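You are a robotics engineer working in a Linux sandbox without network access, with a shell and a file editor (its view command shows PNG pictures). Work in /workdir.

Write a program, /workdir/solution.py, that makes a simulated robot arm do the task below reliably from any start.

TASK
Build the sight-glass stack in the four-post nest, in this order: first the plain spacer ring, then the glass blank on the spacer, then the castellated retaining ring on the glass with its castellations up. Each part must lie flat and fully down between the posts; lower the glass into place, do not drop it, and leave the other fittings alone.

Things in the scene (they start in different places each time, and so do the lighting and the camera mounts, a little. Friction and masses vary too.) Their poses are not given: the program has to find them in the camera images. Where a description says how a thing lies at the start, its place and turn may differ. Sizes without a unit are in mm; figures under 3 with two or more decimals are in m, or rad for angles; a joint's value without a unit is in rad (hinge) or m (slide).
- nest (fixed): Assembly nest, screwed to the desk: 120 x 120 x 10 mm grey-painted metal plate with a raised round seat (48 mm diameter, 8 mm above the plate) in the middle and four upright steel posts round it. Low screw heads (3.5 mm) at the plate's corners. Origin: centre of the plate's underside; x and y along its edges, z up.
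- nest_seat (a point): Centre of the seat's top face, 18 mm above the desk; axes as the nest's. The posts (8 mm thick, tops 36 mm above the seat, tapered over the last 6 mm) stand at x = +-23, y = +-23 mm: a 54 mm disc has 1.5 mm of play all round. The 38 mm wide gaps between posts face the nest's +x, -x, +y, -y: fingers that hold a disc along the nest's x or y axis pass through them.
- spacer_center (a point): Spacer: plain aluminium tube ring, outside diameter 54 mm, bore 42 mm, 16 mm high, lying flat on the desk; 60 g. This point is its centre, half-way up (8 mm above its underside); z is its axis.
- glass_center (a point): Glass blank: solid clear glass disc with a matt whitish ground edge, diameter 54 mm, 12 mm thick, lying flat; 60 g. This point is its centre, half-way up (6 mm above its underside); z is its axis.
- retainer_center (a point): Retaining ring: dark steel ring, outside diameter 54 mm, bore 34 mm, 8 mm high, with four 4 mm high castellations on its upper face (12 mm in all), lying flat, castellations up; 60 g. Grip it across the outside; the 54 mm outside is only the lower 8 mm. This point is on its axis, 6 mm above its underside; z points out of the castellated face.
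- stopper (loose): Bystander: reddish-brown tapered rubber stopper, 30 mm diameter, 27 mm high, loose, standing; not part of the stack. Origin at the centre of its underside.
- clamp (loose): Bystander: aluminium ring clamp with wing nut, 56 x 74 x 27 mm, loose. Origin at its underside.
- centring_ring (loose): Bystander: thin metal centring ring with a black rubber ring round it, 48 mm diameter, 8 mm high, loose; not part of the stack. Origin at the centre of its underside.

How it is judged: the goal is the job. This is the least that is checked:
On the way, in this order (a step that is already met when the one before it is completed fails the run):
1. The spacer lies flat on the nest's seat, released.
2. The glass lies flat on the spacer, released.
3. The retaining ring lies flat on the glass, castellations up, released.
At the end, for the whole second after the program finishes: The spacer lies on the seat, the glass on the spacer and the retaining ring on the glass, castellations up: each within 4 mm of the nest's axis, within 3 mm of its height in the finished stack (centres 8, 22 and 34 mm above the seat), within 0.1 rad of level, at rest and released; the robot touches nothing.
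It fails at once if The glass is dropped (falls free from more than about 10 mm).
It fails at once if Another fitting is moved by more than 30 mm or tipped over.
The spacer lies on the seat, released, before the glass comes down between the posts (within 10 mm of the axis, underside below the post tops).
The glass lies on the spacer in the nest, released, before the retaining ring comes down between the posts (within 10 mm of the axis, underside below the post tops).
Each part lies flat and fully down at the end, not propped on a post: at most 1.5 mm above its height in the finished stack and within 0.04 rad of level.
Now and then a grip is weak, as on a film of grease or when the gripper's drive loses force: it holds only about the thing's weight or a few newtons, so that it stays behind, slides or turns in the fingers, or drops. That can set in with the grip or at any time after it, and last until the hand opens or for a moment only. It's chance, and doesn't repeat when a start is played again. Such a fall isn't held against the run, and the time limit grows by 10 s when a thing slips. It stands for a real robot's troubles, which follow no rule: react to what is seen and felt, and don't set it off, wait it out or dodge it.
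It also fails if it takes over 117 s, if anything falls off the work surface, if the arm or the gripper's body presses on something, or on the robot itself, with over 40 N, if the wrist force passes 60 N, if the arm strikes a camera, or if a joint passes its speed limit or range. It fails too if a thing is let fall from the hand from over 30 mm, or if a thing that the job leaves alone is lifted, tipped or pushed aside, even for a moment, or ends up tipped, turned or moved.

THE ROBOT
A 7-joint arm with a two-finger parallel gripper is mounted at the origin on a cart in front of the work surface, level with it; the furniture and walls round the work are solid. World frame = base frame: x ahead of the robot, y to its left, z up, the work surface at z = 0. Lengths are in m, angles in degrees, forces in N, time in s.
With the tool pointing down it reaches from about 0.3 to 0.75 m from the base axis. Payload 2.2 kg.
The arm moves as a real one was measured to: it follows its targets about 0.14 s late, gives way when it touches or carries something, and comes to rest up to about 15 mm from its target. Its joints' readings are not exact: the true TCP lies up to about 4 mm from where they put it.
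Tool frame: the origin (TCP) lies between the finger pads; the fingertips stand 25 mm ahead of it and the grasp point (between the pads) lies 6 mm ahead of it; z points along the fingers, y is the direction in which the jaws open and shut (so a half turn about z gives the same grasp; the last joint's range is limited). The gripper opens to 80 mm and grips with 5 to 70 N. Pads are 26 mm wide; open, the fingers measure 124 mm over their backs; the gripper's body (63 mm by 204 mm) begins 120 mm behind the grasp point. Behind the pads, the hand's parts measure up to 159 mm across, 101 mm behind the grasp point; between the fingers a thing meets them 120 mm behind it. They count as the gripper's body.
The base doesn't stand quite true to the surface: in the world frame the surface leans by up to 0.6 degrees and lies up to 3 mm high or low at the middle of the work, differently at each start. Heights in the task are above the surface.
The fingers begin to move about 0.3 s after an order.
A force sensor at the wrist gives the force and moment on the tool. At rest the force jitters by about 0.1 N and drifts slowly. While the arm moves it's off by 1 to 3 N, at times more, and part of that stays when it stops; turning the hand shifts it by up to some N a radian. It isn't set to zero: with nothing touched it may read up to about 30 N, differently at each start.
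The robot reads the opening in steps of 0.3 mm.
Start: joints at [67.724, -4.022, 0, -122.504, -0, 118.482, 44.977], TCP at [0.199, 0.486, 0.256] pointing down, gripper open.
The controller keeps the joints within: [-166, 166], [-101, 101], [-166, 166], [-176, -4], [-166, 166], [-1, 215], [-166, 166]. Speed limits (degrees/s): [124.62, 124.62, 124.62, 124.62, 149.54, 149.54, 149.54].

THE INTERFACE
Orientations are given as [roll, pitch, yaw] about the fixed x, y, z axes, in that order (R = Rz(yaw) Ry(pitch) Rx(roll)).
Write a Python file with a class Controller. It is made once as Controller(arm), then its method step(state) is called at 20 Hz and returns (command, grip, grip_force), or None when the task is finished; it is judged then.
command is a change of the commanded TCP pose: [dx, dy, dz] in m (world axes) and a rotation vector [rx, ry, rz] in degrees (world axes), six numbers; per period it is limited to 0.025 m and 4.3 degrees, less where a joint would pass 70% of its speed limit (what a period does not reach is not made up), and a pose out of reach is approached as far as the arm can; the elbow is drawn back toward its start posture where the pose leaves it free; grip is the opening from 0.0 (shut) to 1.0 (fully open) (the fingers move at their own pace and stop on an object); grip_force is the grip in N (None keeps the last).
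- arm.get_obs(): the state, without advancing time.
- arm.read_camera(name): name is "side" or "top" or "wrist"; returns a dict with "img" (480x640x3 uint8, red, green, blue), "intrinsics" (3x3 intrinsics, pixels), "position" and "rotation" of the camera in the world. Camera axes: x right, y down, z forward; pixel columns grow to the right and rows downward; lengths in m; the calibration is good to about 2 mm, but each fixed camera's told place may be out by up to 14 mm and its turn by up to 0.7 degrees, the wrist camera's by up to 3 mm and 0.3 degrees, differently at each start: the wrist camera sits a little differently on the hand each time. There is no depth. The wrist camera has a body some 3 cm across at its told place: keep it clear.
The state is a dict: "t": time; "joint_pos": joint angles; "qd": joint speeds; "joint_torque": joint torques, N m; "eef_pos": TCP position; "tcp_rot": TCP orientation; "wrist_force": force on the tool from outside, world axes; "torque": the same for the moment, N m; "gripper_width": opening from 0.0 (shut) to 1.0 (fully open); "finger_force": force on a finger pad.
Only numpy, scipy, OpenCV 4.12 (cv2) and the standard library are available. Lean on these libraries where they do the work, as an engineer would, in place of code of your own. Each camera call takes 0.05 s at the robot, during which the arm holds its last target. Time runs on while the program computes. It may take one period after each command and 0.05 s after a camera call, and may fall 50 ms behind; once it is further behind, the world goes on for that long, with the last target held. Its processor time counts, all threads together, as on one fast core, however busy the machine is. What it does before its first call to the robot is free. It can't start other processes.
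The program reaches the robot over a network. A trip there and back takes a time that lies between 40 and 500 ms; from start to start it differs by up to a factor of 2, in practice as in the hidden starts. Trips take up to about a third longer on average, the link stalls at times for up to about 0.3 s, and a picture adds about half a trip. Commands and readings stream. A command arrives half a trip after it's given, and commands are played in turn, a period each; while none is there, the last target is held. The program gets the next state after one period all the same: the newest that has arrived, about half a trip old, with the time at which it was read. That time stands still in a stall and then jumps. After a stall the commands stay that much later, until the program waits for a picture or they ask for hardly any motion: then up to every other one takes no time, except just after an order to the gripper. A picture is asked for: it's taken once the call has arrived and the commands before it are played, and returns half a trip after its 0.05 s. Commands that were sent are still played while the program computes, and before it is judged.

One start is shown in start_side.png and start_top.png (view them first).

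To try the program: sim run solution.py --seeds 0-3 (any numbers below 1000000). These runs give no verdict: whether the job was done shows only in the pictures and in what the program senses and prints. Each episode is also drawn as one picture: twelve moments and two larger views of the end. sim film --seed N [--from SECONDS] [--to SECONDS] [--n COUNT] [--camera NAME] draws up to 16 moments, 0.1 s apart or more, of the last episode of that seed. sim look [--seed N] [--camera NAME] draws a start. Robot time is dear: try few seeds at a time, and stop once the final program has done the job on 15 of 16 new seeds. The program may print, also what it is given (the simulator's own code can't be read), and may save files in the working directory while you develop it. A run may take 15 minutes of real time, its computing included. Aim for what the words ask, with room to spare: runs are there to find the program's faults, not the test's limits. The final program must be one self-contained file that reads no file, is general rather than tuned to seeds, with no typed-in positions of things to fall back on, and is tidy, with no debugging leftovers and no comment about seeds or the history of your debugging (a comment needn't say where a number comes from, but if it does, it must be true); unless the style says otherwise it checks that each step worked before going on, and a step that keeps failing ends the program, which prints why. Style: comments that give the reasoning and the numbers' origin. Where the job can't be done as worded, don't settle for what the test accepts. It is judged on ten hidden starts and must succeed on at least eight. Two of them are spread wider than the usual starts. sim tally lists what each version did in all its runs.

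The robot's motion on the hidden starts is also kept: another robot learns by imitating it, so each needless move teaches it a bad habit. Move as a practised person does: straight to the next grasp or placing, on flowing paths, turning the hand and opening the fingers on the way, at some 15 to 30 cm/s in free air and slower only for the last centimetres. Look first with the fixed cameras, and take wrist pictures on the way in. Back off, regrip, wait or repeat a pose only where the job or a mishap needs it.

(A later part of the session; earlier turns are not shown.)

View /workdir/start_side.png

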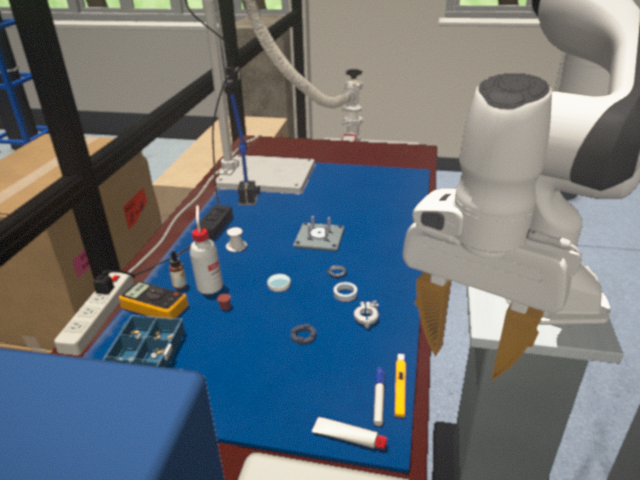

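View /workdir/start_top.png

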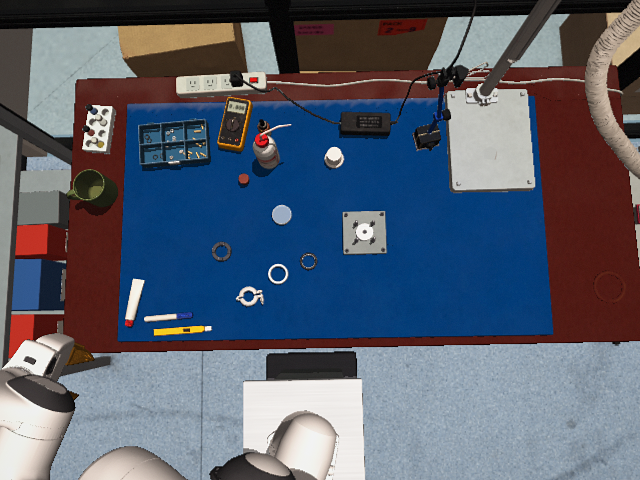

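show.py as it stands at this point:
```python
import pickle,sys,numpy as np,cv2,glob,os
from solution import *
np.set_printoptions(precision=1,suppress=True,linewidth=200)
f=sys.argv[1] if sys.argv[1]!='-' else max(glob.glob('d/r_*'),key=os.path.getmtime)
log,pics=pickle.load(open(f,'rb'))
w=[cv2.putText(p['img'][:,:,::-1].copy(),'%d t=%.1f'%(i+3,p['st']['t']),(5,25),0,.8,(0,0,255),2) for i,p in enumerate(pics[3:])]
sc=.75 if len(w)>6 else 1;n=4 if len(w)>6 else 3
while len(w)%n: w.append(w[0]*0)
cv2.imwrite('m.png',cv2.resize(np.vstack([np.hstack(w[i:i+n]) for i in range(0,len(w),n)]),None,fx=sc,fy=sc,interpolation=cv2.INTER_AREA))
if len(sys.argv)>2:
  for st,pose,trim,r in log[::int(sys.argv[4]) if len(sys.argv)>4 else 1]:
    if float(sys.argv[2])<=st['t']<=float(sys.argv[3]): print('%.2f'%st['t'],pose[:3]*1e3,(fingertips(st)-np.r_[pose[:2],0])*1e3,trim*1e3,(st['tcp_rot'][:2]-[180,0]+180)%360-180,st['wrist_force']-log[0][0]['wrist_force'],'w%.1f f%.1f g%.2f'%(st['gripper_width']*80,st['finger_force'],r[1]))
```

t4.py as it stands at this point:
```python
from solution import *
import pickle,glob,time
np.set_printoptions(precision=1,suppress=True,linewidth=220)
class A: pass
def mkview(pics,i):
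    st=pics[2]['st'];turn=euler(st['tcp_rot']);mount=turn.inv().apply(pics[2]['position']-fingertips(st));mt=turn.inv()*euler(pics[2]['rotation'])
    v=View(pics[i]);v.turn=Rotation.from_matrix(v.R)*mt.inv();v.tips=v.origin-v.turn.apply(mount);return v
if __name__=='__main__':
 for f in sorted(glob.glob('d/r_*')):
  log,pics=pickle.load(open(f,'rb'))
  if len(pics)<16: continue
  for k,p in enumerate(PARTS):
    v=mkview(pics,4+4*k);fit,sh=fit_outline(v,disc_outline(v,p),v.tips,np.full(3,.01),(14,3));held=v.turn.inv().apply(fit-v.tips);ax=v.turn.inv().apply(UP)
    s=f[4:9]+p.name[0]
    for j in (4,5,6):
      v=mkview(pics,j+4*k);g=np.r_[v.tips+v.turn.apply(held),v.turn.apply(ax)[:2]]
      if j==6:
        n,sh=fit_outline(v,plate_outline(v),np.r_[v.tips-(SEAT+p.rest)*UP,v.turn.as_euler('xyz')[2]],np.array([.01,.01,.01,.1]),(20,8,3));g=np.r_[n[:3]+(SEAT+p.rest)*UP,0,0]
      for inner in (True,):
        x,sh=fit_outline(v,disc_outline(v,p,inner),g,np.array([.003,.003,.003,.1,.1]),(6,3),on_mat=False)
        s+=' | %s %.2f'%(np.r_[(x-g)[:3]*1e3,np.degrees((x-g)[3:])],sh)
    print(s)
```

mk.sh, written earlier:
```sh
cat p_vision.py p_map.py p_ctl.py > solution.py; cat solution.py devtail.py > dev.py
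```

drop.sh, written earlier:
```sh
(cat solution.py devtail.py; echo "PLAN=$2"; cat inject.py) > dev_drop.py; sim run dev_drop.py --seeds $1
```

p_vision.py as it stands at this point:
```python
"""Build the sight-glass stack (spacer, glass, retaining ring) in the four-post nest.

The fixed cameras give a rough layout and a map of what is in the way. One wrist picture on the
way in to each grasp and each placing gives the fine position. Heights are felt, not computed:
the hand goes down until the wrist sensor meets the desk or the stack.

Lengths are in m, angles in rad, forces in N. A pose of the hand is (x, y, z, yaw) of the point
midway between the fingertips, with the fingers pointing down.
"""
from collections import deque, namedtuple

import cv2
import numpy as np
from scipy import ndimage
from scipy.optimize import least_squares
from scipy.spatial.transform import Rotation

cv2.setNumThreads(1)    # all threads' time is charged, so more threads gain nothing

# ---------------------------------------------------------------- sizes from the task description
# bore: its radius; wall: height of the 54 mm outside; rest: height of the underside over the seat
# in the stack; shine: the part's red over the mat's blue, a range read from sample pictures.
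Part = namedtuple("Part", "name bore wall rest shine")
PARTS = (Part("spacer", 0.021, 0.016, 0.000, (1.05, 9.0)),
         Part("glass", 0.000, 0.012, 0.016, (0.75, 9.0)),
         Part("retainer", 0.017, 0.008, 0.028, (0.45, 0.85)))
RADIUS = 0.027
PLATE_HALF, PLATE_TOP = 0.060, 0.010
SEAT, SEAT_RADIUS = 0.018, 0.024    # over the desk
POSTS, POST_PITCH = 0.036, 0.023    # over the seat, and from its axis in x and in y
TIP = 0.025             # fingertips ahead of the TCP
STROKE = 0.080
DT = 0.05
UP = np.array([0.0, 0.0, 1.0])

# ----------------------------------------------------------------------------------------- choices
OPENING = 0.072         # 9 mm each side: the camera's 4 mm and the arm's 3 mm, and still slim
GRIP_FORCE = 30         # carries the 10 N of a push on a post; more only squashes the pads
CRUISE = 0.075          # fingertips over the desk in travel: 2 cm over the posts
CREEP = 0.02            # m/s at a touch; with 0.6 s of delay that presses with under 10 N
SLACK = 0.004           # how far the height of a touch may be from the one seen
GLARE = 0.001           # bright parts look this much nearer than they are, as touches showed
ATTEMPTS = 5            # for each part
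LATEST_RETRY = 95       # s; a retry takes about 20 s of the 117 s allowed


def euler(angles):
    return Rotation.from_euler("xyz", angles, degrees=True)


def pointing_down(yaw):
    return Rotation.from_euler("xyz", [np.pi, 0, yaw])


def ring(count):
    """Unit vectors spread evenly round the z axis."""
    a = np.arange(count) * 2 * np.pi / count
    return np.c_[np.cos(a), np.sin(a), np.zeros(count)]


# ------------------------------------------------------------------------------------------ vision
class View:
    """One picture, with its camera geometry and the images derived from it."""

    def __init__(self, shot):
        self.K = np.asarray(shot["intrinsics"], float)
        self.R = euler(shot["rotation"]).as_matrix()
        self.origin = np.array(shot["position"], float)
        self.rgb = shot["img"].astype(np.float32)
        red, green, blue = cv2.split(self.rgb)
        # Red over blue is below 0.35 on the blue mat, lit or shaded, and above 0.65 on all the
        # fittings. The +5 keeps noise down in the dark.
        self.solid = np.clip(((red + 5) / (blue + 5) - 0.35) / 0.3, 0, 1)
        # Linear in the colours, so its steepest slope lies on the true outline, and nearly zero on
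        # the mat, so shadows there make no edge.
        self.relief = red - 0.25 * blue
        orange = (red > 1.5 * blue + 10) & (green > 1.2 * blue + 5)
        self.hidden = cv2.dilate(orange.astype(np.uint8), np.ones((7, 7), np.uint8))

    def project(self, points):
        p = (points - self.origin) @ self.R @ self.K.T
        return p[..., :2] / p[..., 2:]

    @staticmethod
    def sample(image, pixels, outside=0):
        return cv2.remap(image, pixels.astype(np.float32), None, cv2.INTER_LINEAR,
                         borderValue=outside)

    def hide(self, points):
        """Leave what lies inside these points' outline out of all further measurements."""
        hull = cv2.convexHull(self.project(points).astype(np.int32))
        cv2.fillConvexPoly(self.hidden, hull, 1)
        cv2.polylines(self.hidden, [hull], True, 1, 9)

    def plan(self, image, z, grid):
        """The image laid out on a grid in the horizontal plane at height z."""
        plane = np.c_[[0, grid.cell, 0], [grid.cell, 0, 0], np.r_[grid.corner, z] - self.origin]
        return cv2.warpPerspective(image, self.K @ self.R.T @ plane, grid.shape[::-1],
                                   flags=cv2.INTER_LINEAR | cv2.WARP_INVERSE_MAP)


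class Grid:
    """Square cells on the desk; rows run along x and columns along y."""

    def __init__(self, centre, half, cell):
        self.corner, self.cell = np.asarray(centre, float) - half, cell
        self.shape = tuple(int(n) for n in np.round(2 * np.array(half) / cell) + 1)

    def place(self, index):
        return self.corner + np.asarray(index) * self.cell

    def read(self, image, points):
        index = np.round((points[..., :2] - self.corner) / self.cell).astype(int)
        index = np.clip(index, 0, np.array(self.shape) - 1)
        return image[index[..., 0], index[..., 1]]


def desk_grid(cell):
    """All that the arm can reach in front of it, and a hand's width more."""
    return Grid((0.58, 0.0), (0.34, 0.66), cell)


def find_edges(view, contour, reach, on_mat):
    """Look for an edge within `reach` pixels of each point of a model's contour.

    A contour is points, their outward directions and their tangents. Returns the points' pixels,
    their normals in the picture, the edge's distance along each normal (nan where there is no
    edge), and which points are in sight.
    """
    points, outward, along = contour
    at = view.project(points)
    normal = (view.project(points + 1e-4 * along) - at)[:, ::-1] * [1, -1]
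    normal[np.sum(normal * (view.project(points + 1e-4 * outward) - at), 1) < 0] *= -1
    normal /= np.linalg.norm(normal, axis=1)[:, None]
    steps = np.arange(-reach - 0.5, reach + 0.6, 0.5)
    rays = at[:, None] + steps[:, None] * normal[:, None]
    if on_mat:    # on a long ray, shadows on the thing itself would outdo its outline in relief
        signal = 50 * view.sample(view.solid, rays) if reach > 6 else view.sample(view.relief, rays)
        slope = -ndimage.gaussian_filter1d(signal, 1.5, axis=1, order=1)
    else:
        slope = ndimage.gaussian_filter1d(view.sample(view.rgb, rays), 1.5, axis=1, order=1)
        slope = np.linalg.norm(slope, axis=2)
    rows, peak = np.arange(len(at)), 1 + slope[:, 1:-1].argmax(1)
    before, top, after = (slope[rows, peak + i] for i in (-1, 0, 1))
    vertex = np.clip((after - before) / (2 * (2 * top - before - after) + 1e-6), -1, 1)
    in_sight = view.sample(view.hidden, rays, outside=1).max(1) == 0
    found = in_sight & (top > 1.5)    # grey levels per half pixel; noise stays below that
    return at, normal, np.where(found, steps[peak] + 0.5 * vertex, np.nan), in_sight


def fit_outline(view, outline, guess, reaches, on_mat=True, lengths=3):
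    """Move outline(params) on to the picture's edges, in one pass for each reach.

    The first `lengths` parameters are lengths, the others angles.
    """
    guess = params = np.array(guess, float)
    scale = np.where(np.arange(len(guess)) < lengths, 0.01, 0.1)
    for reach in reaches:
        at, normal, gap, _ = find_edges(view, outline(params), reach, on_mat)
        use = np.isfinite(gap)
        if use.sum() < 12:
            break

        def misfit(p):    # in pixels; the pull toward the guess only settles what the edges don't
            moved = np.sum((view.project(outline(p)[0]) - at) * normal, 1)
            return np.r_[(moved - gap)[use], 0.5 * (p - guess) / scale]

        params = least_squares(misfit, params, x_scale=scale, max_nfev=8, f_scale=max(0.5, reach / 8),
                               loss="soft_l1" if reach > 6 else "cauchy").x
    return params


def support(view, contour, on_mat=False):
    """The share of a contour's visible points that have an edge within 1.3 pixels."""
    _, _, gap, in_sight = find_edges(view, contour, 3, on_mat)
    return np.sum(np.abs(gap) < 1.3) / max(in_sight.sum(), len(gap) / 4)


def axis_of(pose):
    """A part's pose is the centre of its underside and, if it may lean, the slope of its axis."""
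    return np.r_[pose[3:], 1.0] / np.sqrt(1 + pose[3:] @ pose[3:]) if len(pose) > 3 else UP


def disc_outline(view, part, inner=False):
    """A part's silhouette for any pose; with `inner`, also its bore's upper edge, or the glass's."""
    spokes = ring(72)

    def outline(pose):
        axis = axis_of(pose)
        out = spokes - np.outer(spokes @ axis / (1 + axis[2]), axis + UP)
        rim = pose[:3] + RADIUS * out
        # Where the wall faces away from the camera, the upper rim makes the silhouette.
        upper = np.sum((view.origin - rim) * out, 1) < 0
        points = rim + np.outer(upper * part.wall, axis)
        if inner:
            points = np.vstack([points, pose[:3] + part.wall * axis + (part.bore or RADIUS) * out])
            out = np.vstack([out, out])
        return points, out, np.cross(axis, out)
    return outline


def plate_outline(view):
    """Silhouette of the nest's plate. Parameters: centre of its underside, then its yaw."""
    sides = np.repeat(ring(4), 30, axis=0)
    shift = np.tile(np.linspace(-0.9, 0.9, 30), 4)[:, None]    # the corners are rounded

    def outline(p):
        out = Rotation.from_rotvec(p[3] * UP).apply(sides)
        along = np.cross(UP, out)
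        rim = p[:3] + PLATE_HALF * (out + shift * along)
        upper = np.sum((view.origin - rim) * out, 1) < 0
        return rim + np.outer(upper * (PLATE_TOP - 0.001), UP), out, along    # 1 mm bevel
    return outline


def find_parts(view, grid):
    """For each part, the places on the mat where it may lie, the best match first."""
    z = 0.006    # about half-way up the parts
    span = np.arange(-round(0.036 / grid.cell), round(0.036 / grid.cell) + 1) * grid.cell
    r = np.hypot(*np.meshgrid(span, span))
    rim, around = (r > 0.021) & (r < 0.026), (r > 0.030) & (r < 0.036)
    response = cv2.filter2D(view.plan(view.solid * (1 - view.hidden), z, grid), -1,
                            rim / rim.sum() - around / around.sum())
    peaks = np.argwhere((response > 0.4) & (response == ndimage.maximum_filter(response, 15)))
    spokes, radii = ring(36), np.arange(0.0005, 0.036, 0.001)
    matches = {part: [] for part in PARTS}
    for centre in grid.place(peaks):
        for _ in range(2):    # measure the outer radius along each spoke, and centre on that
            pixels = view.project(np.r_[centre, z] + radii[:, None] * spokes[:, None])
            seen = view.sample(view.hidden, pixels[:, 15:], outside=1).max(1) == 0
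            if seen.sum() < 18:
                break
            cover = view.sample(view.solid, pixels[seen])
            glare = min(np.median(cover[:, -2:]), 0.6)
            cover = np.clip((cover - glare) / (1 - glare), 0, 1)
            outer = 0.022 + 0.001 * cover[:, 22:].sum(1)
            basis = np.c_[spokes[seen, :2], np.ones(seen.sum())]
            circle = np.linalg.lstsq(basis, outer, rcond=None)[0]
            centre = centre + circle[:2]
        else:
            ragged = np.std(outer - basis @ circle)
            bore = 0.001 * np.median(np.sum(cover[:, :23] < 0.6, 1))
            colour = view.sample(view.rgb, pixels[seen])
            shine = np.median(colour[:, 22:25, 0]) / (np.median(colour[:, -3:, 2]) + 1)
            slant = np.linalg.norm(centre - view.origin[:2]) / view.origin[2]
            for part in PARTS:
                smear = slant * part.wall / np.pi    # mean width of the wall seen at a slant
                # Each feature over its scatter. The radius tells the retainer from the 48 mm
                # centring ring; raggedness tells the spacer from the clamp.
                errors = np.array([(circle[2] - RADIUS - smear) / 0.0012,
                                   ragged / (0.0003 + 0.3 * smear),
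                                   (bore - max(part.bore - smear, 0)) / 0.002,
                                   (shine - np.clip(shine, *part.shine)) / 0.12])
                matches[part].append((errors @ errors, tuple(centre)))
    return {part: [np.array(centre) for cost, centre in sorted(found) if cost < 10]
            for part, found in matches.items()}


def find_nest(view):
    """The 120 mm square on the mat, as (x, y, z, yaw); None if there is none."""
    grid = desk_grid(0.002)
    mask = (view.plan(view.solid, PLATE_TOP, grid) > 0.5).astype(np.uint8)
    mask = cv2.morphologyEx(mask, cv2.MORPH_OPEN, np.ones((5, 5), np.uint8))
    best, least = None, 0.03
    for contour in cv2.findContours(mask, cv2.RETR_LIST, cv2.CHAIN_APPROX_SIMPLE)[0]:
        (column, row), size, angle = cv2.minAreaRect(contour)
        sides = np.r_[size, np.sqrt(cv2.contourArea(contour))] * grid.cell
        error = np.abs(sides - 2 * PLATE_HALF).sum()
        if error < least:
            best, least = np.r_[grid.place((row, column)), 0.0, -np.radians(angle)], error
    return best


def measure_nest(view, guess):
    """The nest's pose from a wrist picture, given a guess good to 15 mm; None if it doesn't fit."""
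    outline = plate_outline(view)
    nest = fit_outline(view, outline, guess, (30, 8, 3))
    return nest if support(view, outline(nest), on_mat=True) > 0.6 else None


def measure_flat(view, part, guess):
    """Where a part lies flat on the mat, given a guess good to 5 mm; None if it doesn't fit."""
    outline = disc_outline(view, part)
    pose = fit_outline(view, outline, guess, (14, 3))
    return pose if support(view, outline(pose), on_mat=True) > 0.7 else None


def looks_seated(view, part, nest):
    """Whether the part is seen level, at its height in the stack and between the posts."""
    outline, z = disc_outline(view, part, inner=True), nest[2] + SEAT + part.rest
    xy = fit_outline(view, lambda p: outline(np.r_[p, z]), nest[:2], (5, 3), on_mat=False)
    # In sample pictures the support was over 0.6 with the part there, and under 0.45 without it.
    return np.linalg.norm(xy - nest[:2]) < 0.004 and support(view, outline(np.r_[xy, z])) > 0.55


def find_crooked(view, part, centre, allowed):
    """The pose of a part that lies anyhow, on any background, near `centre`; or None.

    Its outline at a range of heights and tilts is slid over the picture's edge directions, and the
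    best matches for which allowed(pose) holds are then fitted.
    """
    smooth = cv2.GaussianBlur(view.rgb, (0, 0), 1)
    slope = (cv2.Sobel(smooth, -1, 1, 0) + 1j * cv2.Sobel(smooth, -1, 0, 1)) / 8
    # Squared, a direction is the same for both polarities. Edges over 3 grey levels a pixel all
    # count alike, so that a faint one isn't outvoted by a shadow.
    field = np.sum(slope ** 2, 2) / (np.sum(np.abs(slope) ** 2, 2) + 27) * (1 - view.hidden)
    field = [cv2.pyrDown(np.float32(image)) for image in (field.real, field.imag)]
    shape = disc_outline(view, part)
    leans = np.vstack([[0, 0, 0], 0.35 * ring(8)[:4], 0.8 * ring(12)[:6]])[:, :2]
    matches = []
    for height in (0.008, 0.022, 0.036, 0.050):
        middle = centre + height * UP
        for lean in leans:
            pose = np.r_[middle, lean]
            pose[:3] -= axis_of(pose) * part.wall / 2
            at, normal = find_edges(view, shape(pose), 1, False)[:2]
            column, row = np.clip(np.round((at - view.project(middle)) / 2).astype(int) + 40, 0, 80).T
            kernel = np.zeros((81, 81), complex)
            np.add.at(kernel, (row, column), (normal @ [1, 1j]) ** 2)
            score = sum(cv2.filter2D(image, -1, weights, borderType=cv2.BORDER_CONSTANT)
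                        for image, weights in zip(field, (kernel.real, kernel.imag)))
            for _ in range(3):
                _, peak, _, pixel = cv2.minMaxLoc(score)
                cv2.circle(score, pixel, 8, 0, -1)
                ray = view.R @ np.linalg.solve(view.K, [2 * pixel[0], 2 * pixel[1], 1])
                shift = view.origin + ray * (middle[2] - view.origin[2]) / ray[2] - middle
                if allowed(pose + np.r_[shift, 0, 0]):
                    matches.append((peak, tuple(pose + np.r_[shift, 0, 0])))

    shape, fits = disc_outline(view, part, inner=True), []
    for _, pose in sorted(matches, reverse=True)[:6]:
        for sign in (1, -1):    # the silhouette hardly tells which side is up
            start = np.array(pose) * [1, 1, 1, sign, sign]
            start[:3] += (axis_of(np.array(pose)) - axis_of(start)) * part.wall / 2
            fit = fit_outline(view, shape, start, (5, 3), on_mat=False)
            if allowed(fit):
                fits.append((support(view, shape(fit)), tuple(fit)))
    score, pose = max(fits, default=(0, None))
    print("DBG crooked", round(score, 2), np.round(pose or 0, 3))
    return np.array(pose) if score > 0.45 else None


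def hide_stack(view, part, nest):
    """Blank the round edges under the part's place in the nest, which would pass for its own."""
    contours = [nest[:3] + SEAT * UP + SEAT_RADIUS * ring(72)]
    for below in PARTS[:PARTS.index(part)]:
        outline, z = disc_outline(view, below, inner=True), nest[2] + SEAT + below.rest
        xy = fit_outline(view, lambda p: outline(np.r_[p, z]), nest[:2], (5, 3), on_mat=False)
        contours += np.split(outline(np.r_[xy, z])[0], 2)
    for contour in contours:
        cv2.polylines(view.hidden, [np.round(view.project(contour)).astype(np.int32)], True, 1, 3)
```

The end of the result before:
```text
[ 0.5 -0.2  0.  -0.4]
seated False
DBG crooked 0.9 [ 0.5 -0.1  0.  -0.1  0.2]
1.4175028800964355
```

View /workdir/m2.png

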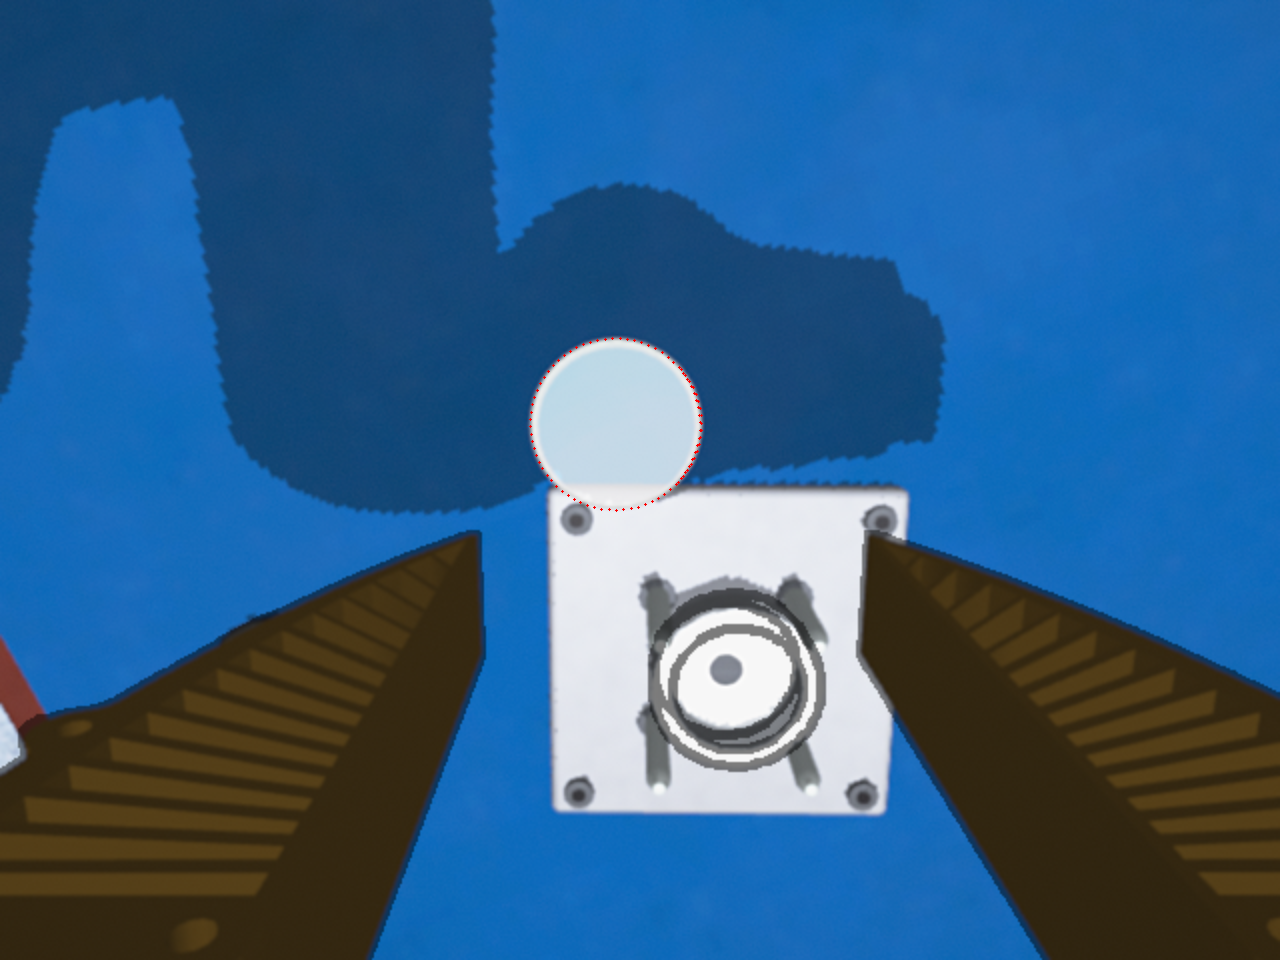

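```bash
cd /workdir; python3 - <<'E'
s=open('p_vision.py').read()
s=s.replace("def support(view, contour, on_mat=False):","def support(view, contour, on_mat=False):").replace("len(gap) / 4)","0.4 * len(gap))").replace("np.round(pose or 0, 3)","np.round(np.array(pose or 0)*1e3)")
open('p_vision.py','w').write(s)
E
sh mk.sh; sh drop.sh 13,16 "[(0,.13),(1,.10),(2,.12)]"
```

```text
seed 13: ran (59.19 s, 0.51 s of it while the program computed)
  peaks (forces smoothed over 0.04 s; joint_speed as a share of its limit): {'wrist_N': 10.17, 'joint_speed': 0.45}
  printed:
      6.2 s  DBG pick above -1.1 held [ 0.1  1.5 -1.5] yaw [-17. -17.] f 30.9
    inject (0, 0.13) 7.3583
      8.6 s  spacer: it slipped out of the fingers
    DBG crooked 0.92 [ 516. -161.   16.  -46.  173.]
      9.8 s  spacer: it lies crooked; taking it out
      9.8 s  DBG fish [-15.  36.  23.] tilt 10 floor 12 askew 0.02 yaw -53
     26.3 s  DBG pick above -1.0 held [-1.1  1.5 -1.3] yaw [-16. -16.] f 30.9
     28.7 s  DBG hold 0.83 0.83 [0. 0. 0.]
     30.7 s  DBG place above 0.2 err [-0.1 -0.4] w 50.2 f 30.0
     31.2 s  the spacer is seated
     36.0 s  DBG pick above -1.6 held [-1.7  1.5 -1.7] yaw [-16. -16.] f 30.6
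    inject (1, 0.1) 37.2167
     38.3 s  glass: it slipped out of the fingers
     39.6 s  the glass is seated
     44.5 s  DBG pick above 0.2 held [ 0.2  1.5 -0.8] yaw [-16. -16.] f 30.5
    inject (2, 0.12) 46.175
     47.3 s  retainer: it slipped out of the fingers
     53.2 s  DBG pick above -3.2 held [-3.   1.3 -4.2] yaw [74. 74.] f 30.6
     54.8 s  DBG hold 0.35 0.75 [ 0.5 -0.8  4.9]
     56.2 s  DBG place above 0.2 err [-1.4  0.3] w 49.7 f 31.0
     57.8 s  the retainer is seated
     57.8 s  done: the stack is built
    saved /workdir/d/r_36359_219854.pkl
seed 16: ran (81.06 s, 2.21 s of it while the program computed)
  peaks (forces smoothed over 0.04 s; joint_speed as a share of its limit): {'wrist_N': 6.47, 'joint_speed': 0.66}
  printed:
      6.6 s  DBG pick above -1.1 held [ 0.5 -0.7 -1.5] yaw [79. 79.] f 31.1
    inject (0, 0.13) 7.9
      9.2 s  spacer: it slipped out of the fingers
    DBG crooked 0.99 [ 607. -152.    8.  -50. -100.]
     10.3 s  spacer: it lies crooked; taking it out
     10.3 s  DBG fish [ 9. 84. 11.] tilt 6 floor 0 askew 0.03 yaw 90
     25.9 s  DBG pick above -0.5 held [-0.7 -0.7 -1.5] yaw [80. 80.] f 30.6
     28.3 s  DBG hold 0.76 0.76 [0. 0. 0.]
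     30.4 s  DBG place above 0.1 err [1. 1.] w 50.2 f 30.0
     30.9 s  the spacer is seated
     37.0 s  DBG pick above -2.2 held [-0.6 -0.7 -1.1] yaw [79. 79.] f 30.9
    inject (1, 0.1) 39.2417
     40.5 s  glass: it slipped out of the fingers
    DBG crooked 0.31 [ 730. -102.   49.  769. -281.]
    DBG crooked 0.47 [ 833.  423.   40. -264. -134.]
     49.2 s  glass: it lies crooked; taking it out
     49.2 s  DBG fish [234. 659.  40.] tilt 16 floor 0 askew 0.04 yaw 30
     55.5 s  glass: the grasp missed
    DBG crooked 0.5 [770. 413.  64. 490.  -2.]
     57.0 s  glass: it lies crooked; taking it out
     57.0 s  DBG fish [175. 650.  63.] tilt 26 floor 0 askew 0.03 yaw 15
     62.7 s  glass: the grasp missed
    DBG crooked 0.55 [ 796.  260.   -3. -181.  611.]
     64.0 s  glass: it lies crooked; taking it out
     64.0 s  DBG fish [198. 500.  -5.] tilt 32 floor 0 askew 0.03 yaw -60
     71.0 s  glass: the grasp missed
    DBG crooked 0.5 [ 842.  288.   23. -781.   70.]
     72.4 s  glass: it lies crooked; taking it out
     72.4 s  DBG fish [241. 525.  22.] tilt 38 floor 0 askew 0.02 yaw 7
     79.5 s  glass: the grasp missed
     79.5 s  stopped: the glass failed 5 times
    saved /workdir/d/r_32561_219921.pkl
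seed 13 drawn, picture: /workdir/pics/film_13_13.png
seed 16 drawn, picture: /workdir/pics/film_13_16.png
2 run
```

```bash
cd /workdir; python3 show.py d/r_36359_219854.pkl; cp m.png m2.png; python3 show.py d/r_32561_219921.pkl
```

View /workdir/m2.png

View /workdir/m.png

View /workdir/pics/film_13_16.png

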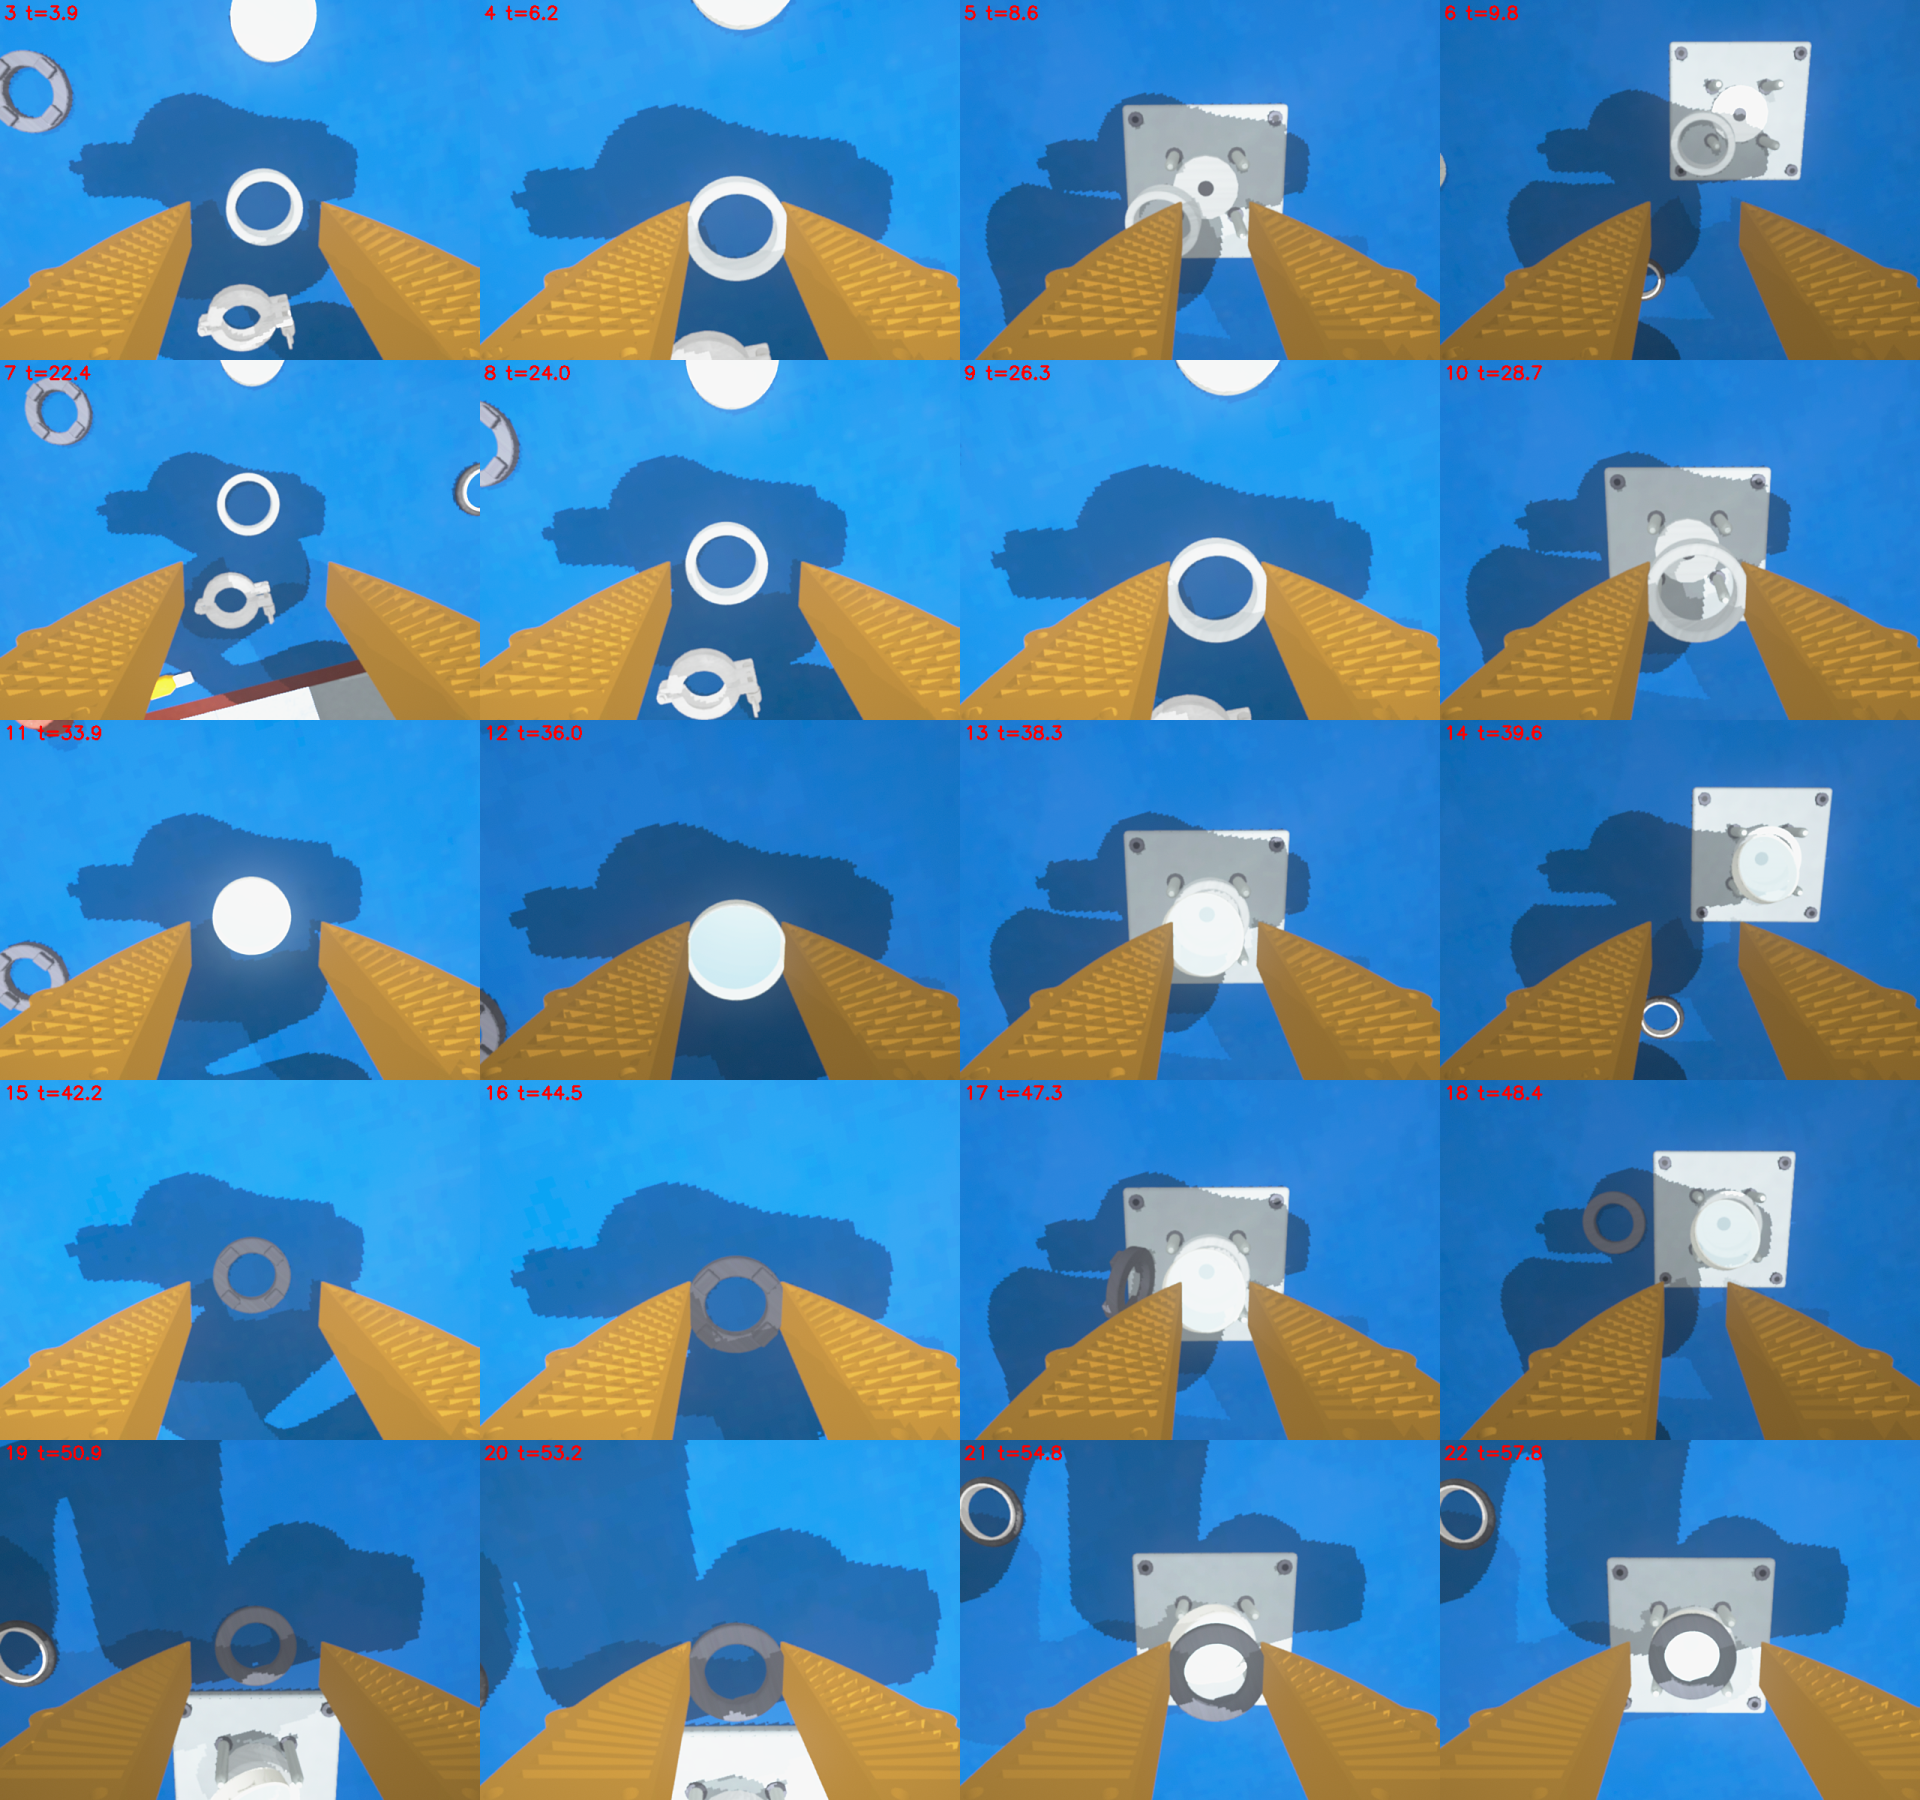

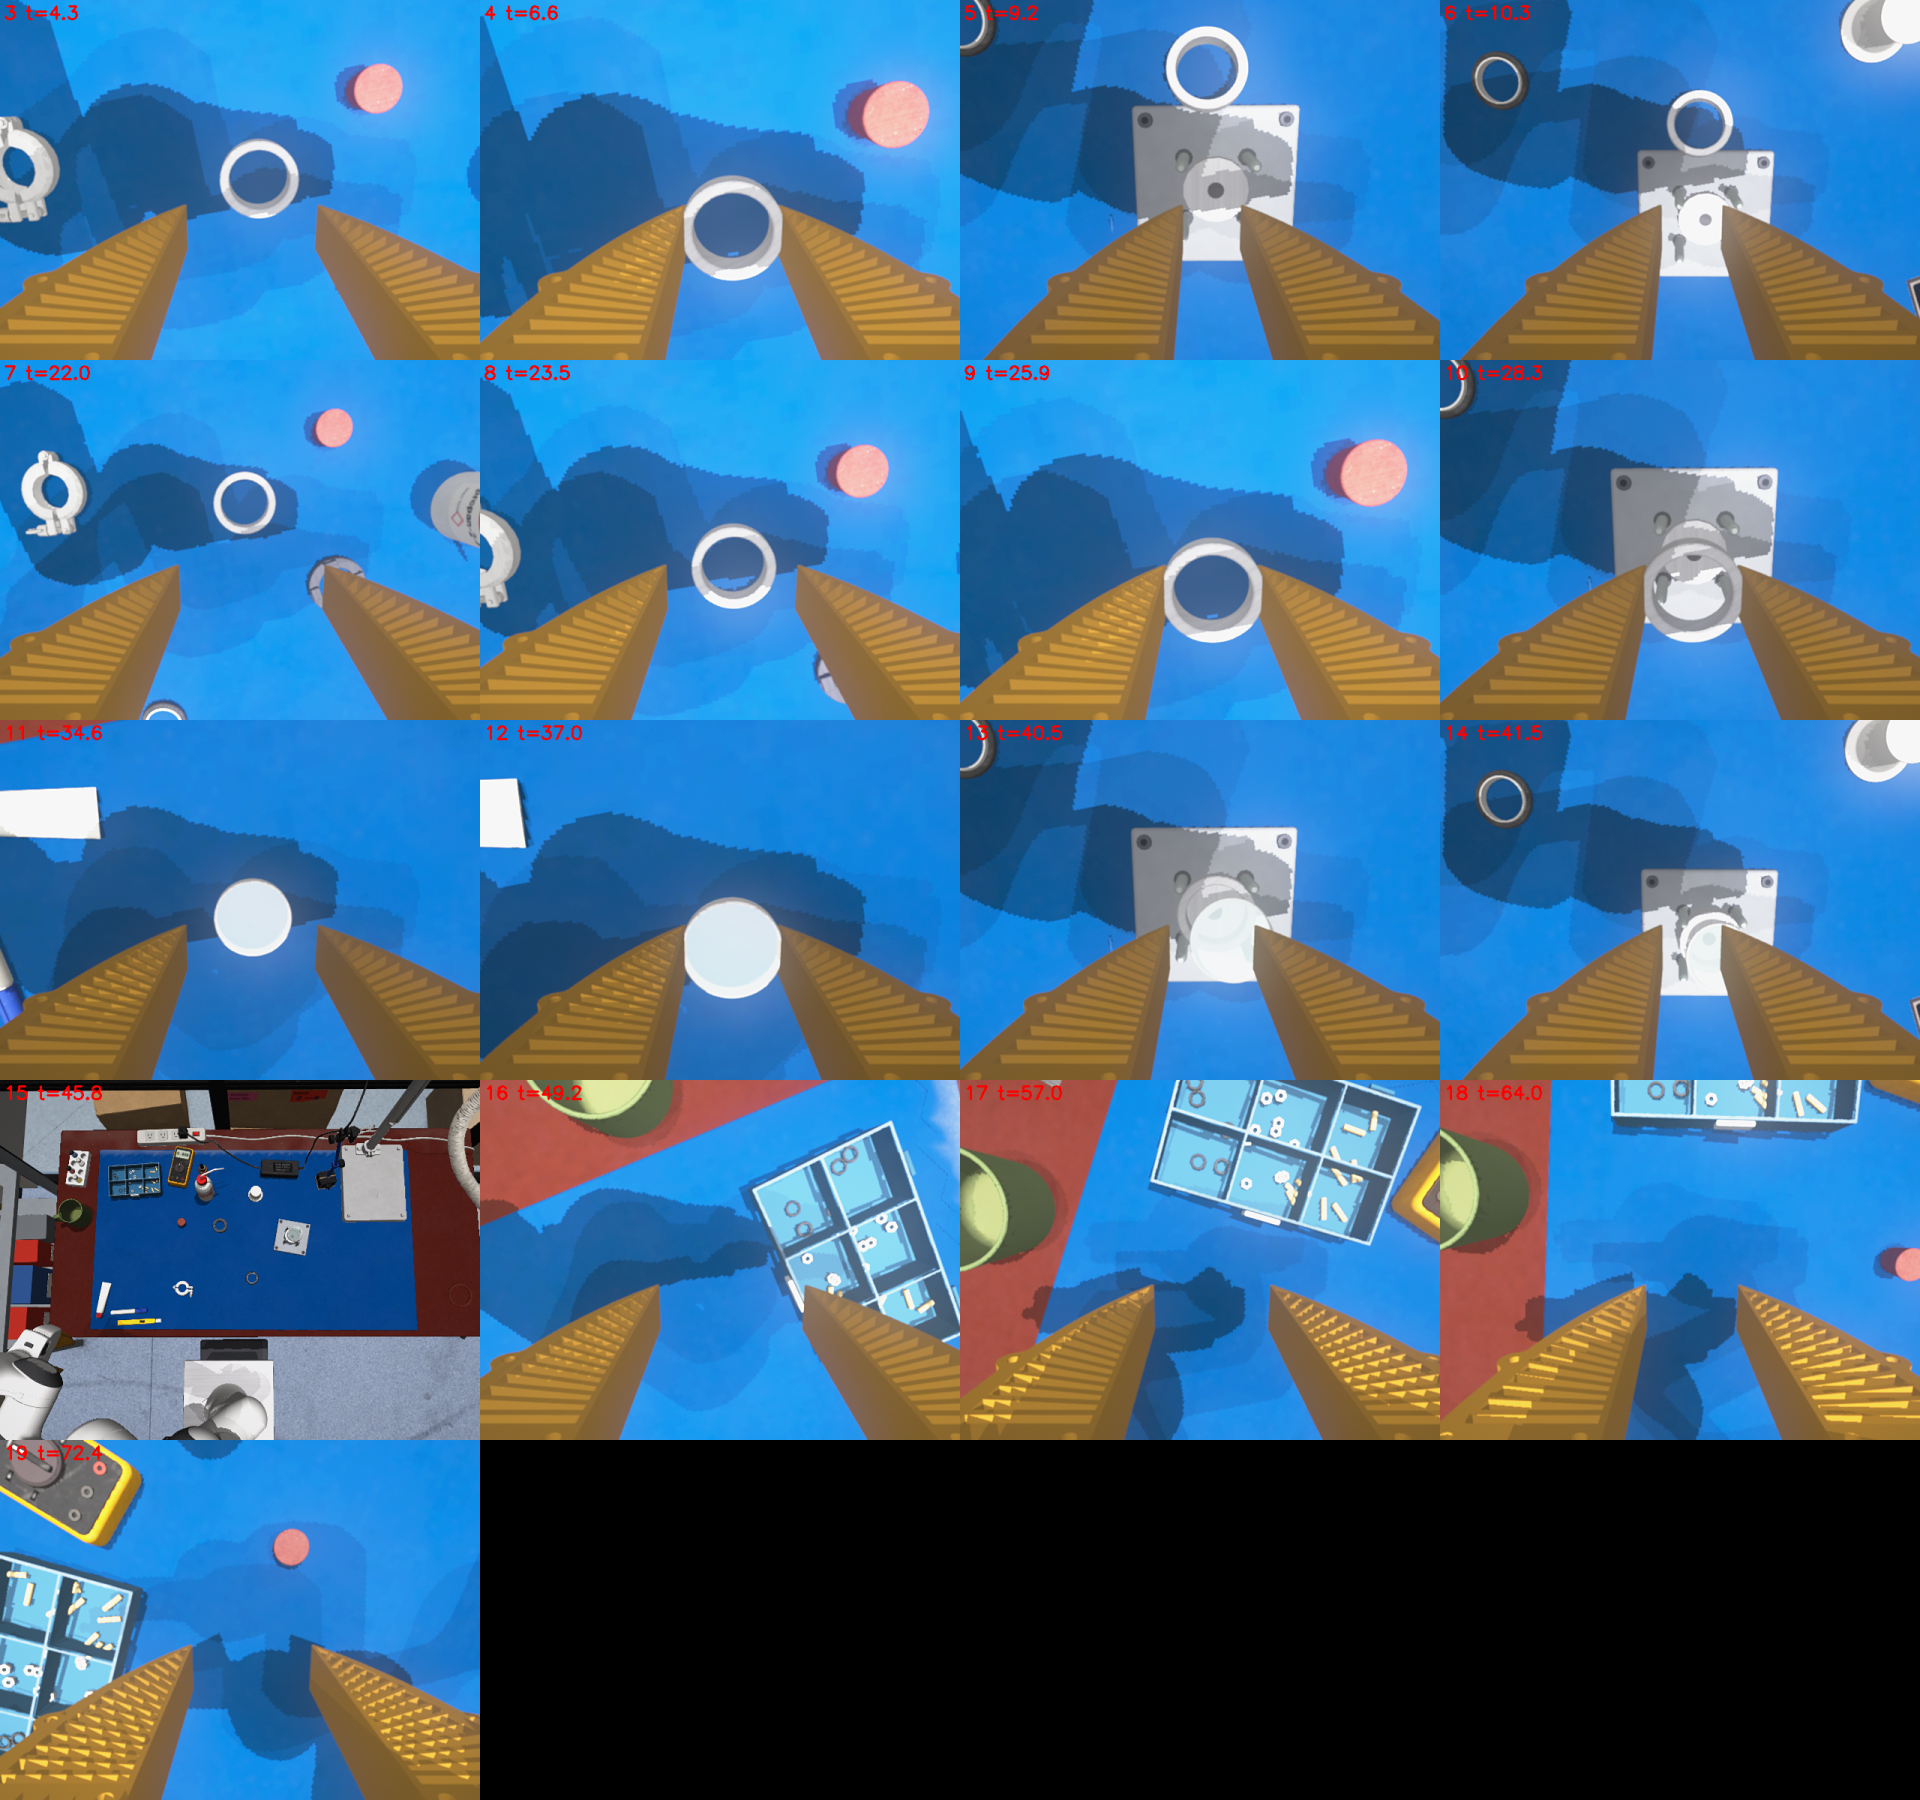

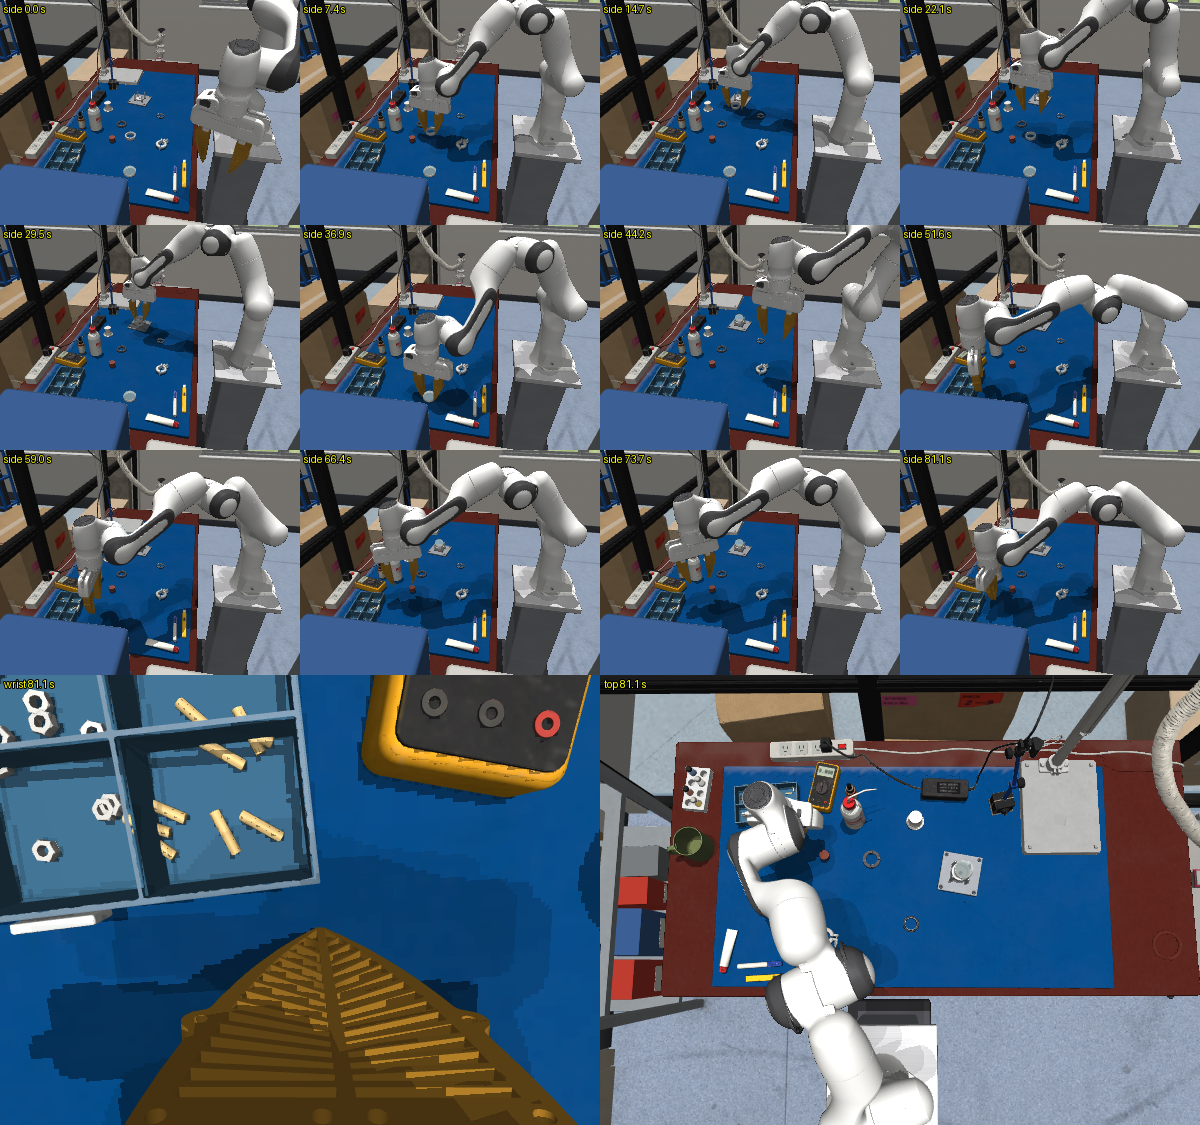

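```bash
cd /workdir; cat > t7.py <<'E'
from t4 import *
def cast(v,pose):
    r=np.arange(.0195,.0246,.001);px=v.project(pose+.010*UP+r[:,None,None]*ring(240));g=np.log(v.sample(v.rgb[:,:,0],px)+10)
    d=np.abs(ndimage.gaussian_filter1d(g,1.,1,1,mode='wrap'));d=np.median(ndimage.maximum_filter1d(d,5,1,mode='wrap'),0)
    d=ndimage.maximum_filter1d(d,5,mode='wrap');f=np.sort(d.reshape(4,60),0)
    return '%.1f %.1f/%.1f'%(f[0].max()*1e3,f[1].max()*1e3,np.percentile(d,25)*1e3)
for f in sorted(glob.glob('d/r_*')):
  log,pics=pickle.load(open(f,'rb'));s=f[4:16]
  for i in range(3,len(pics)):
    if pics[i]['cam']!='wrist': continue
    v=mkview(pics,i)
    if v.tips[2]<.02: continue
    c=find_parts(v,Grid(v.tips[:2],(.06,.06),.002))[PARTS[2]]
    if c:
      x=measure_flat(v,PARTS[2],np.r_[c[0],0])
      if x is not None and v.sample(v.rgb,v.project(x+.022*ring(8))[None])[0,:,0].mean()<170: s+=' | %d '%i+cast(v,x)
  print(s)
log,pics=pickle.load(open('d/r_36359_219854.pkl','rb'));ims=[]
for i in (14,18):
  v=mkview(pics,i);p=PARTS[1];n=measure_nest(v,fit_outline(v,plate_outline(v),find_nest(View(pics[0])),(50,)))
  o=disc_outline(v,p,True);z=n[2]+SEAT+p.rest;xy=fit_outline(v,lambda q:o(np.r_[q,z]),n[:2],(5,3),False);print((xy-n[:2])*1e3,support(v,o(np.r_[xy,z])))
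  x=find_crooked(v,p,n[:3],lambda p:np.linalg.norm(p[:2]-n[:2])<.03);print((x[:3]-n[:3])*1e3)
  u=v.project(np.r_[xy,z]).astype(int)-75
  for pose in (np.r_[xy,z],x):
    im=cv2.resize(pics[i]['img'][u[1]:u[1]+150,u[0]:u[0]+150,::-1],None,fx=3,fy=3,interpolation=cv2.INTER_CUBIC)
    for q in v.project(o(pose)[0])-u: cv2.circle(im,tuple((q*3+1).round().astype(int)),1,(0,0,255),-1)
    ims.append(im)
cv2.imwrite('m2.png',np.hstack(ims))
E
python3 t7.py
```

View /workdir/m2.png

```text
32299_219504
32561_219921
32809_218921 | 11 10.6 12.6/7.2
33213_218756 | 11 37.4 54.9/10.7
33266_218909
34190_218790 | 11 26.8 158.0/6.1
34474_218360
34474_218576 | 11 7.6 7.9/5.0
34488_218770 | 11 24.3 32.5/7.6
36251_218742 | 11 19.9 38.7/6.3
36359_219854 | 15 21.0 30.6/4.6 | 19 7.4 11.1/5.1
[0.9 1.2] 0.5694444444444444
DBG crooked 0.8 [ 523. -190.   41.  300. -408.]
[-6.8  6.2 39.6]
[ 0.7 -0. ] 0.4097222222222222
DBG crooked 0.95 [ 523. -191.   38.  282. -386.]
[-7.4  5.3 36.4]
```

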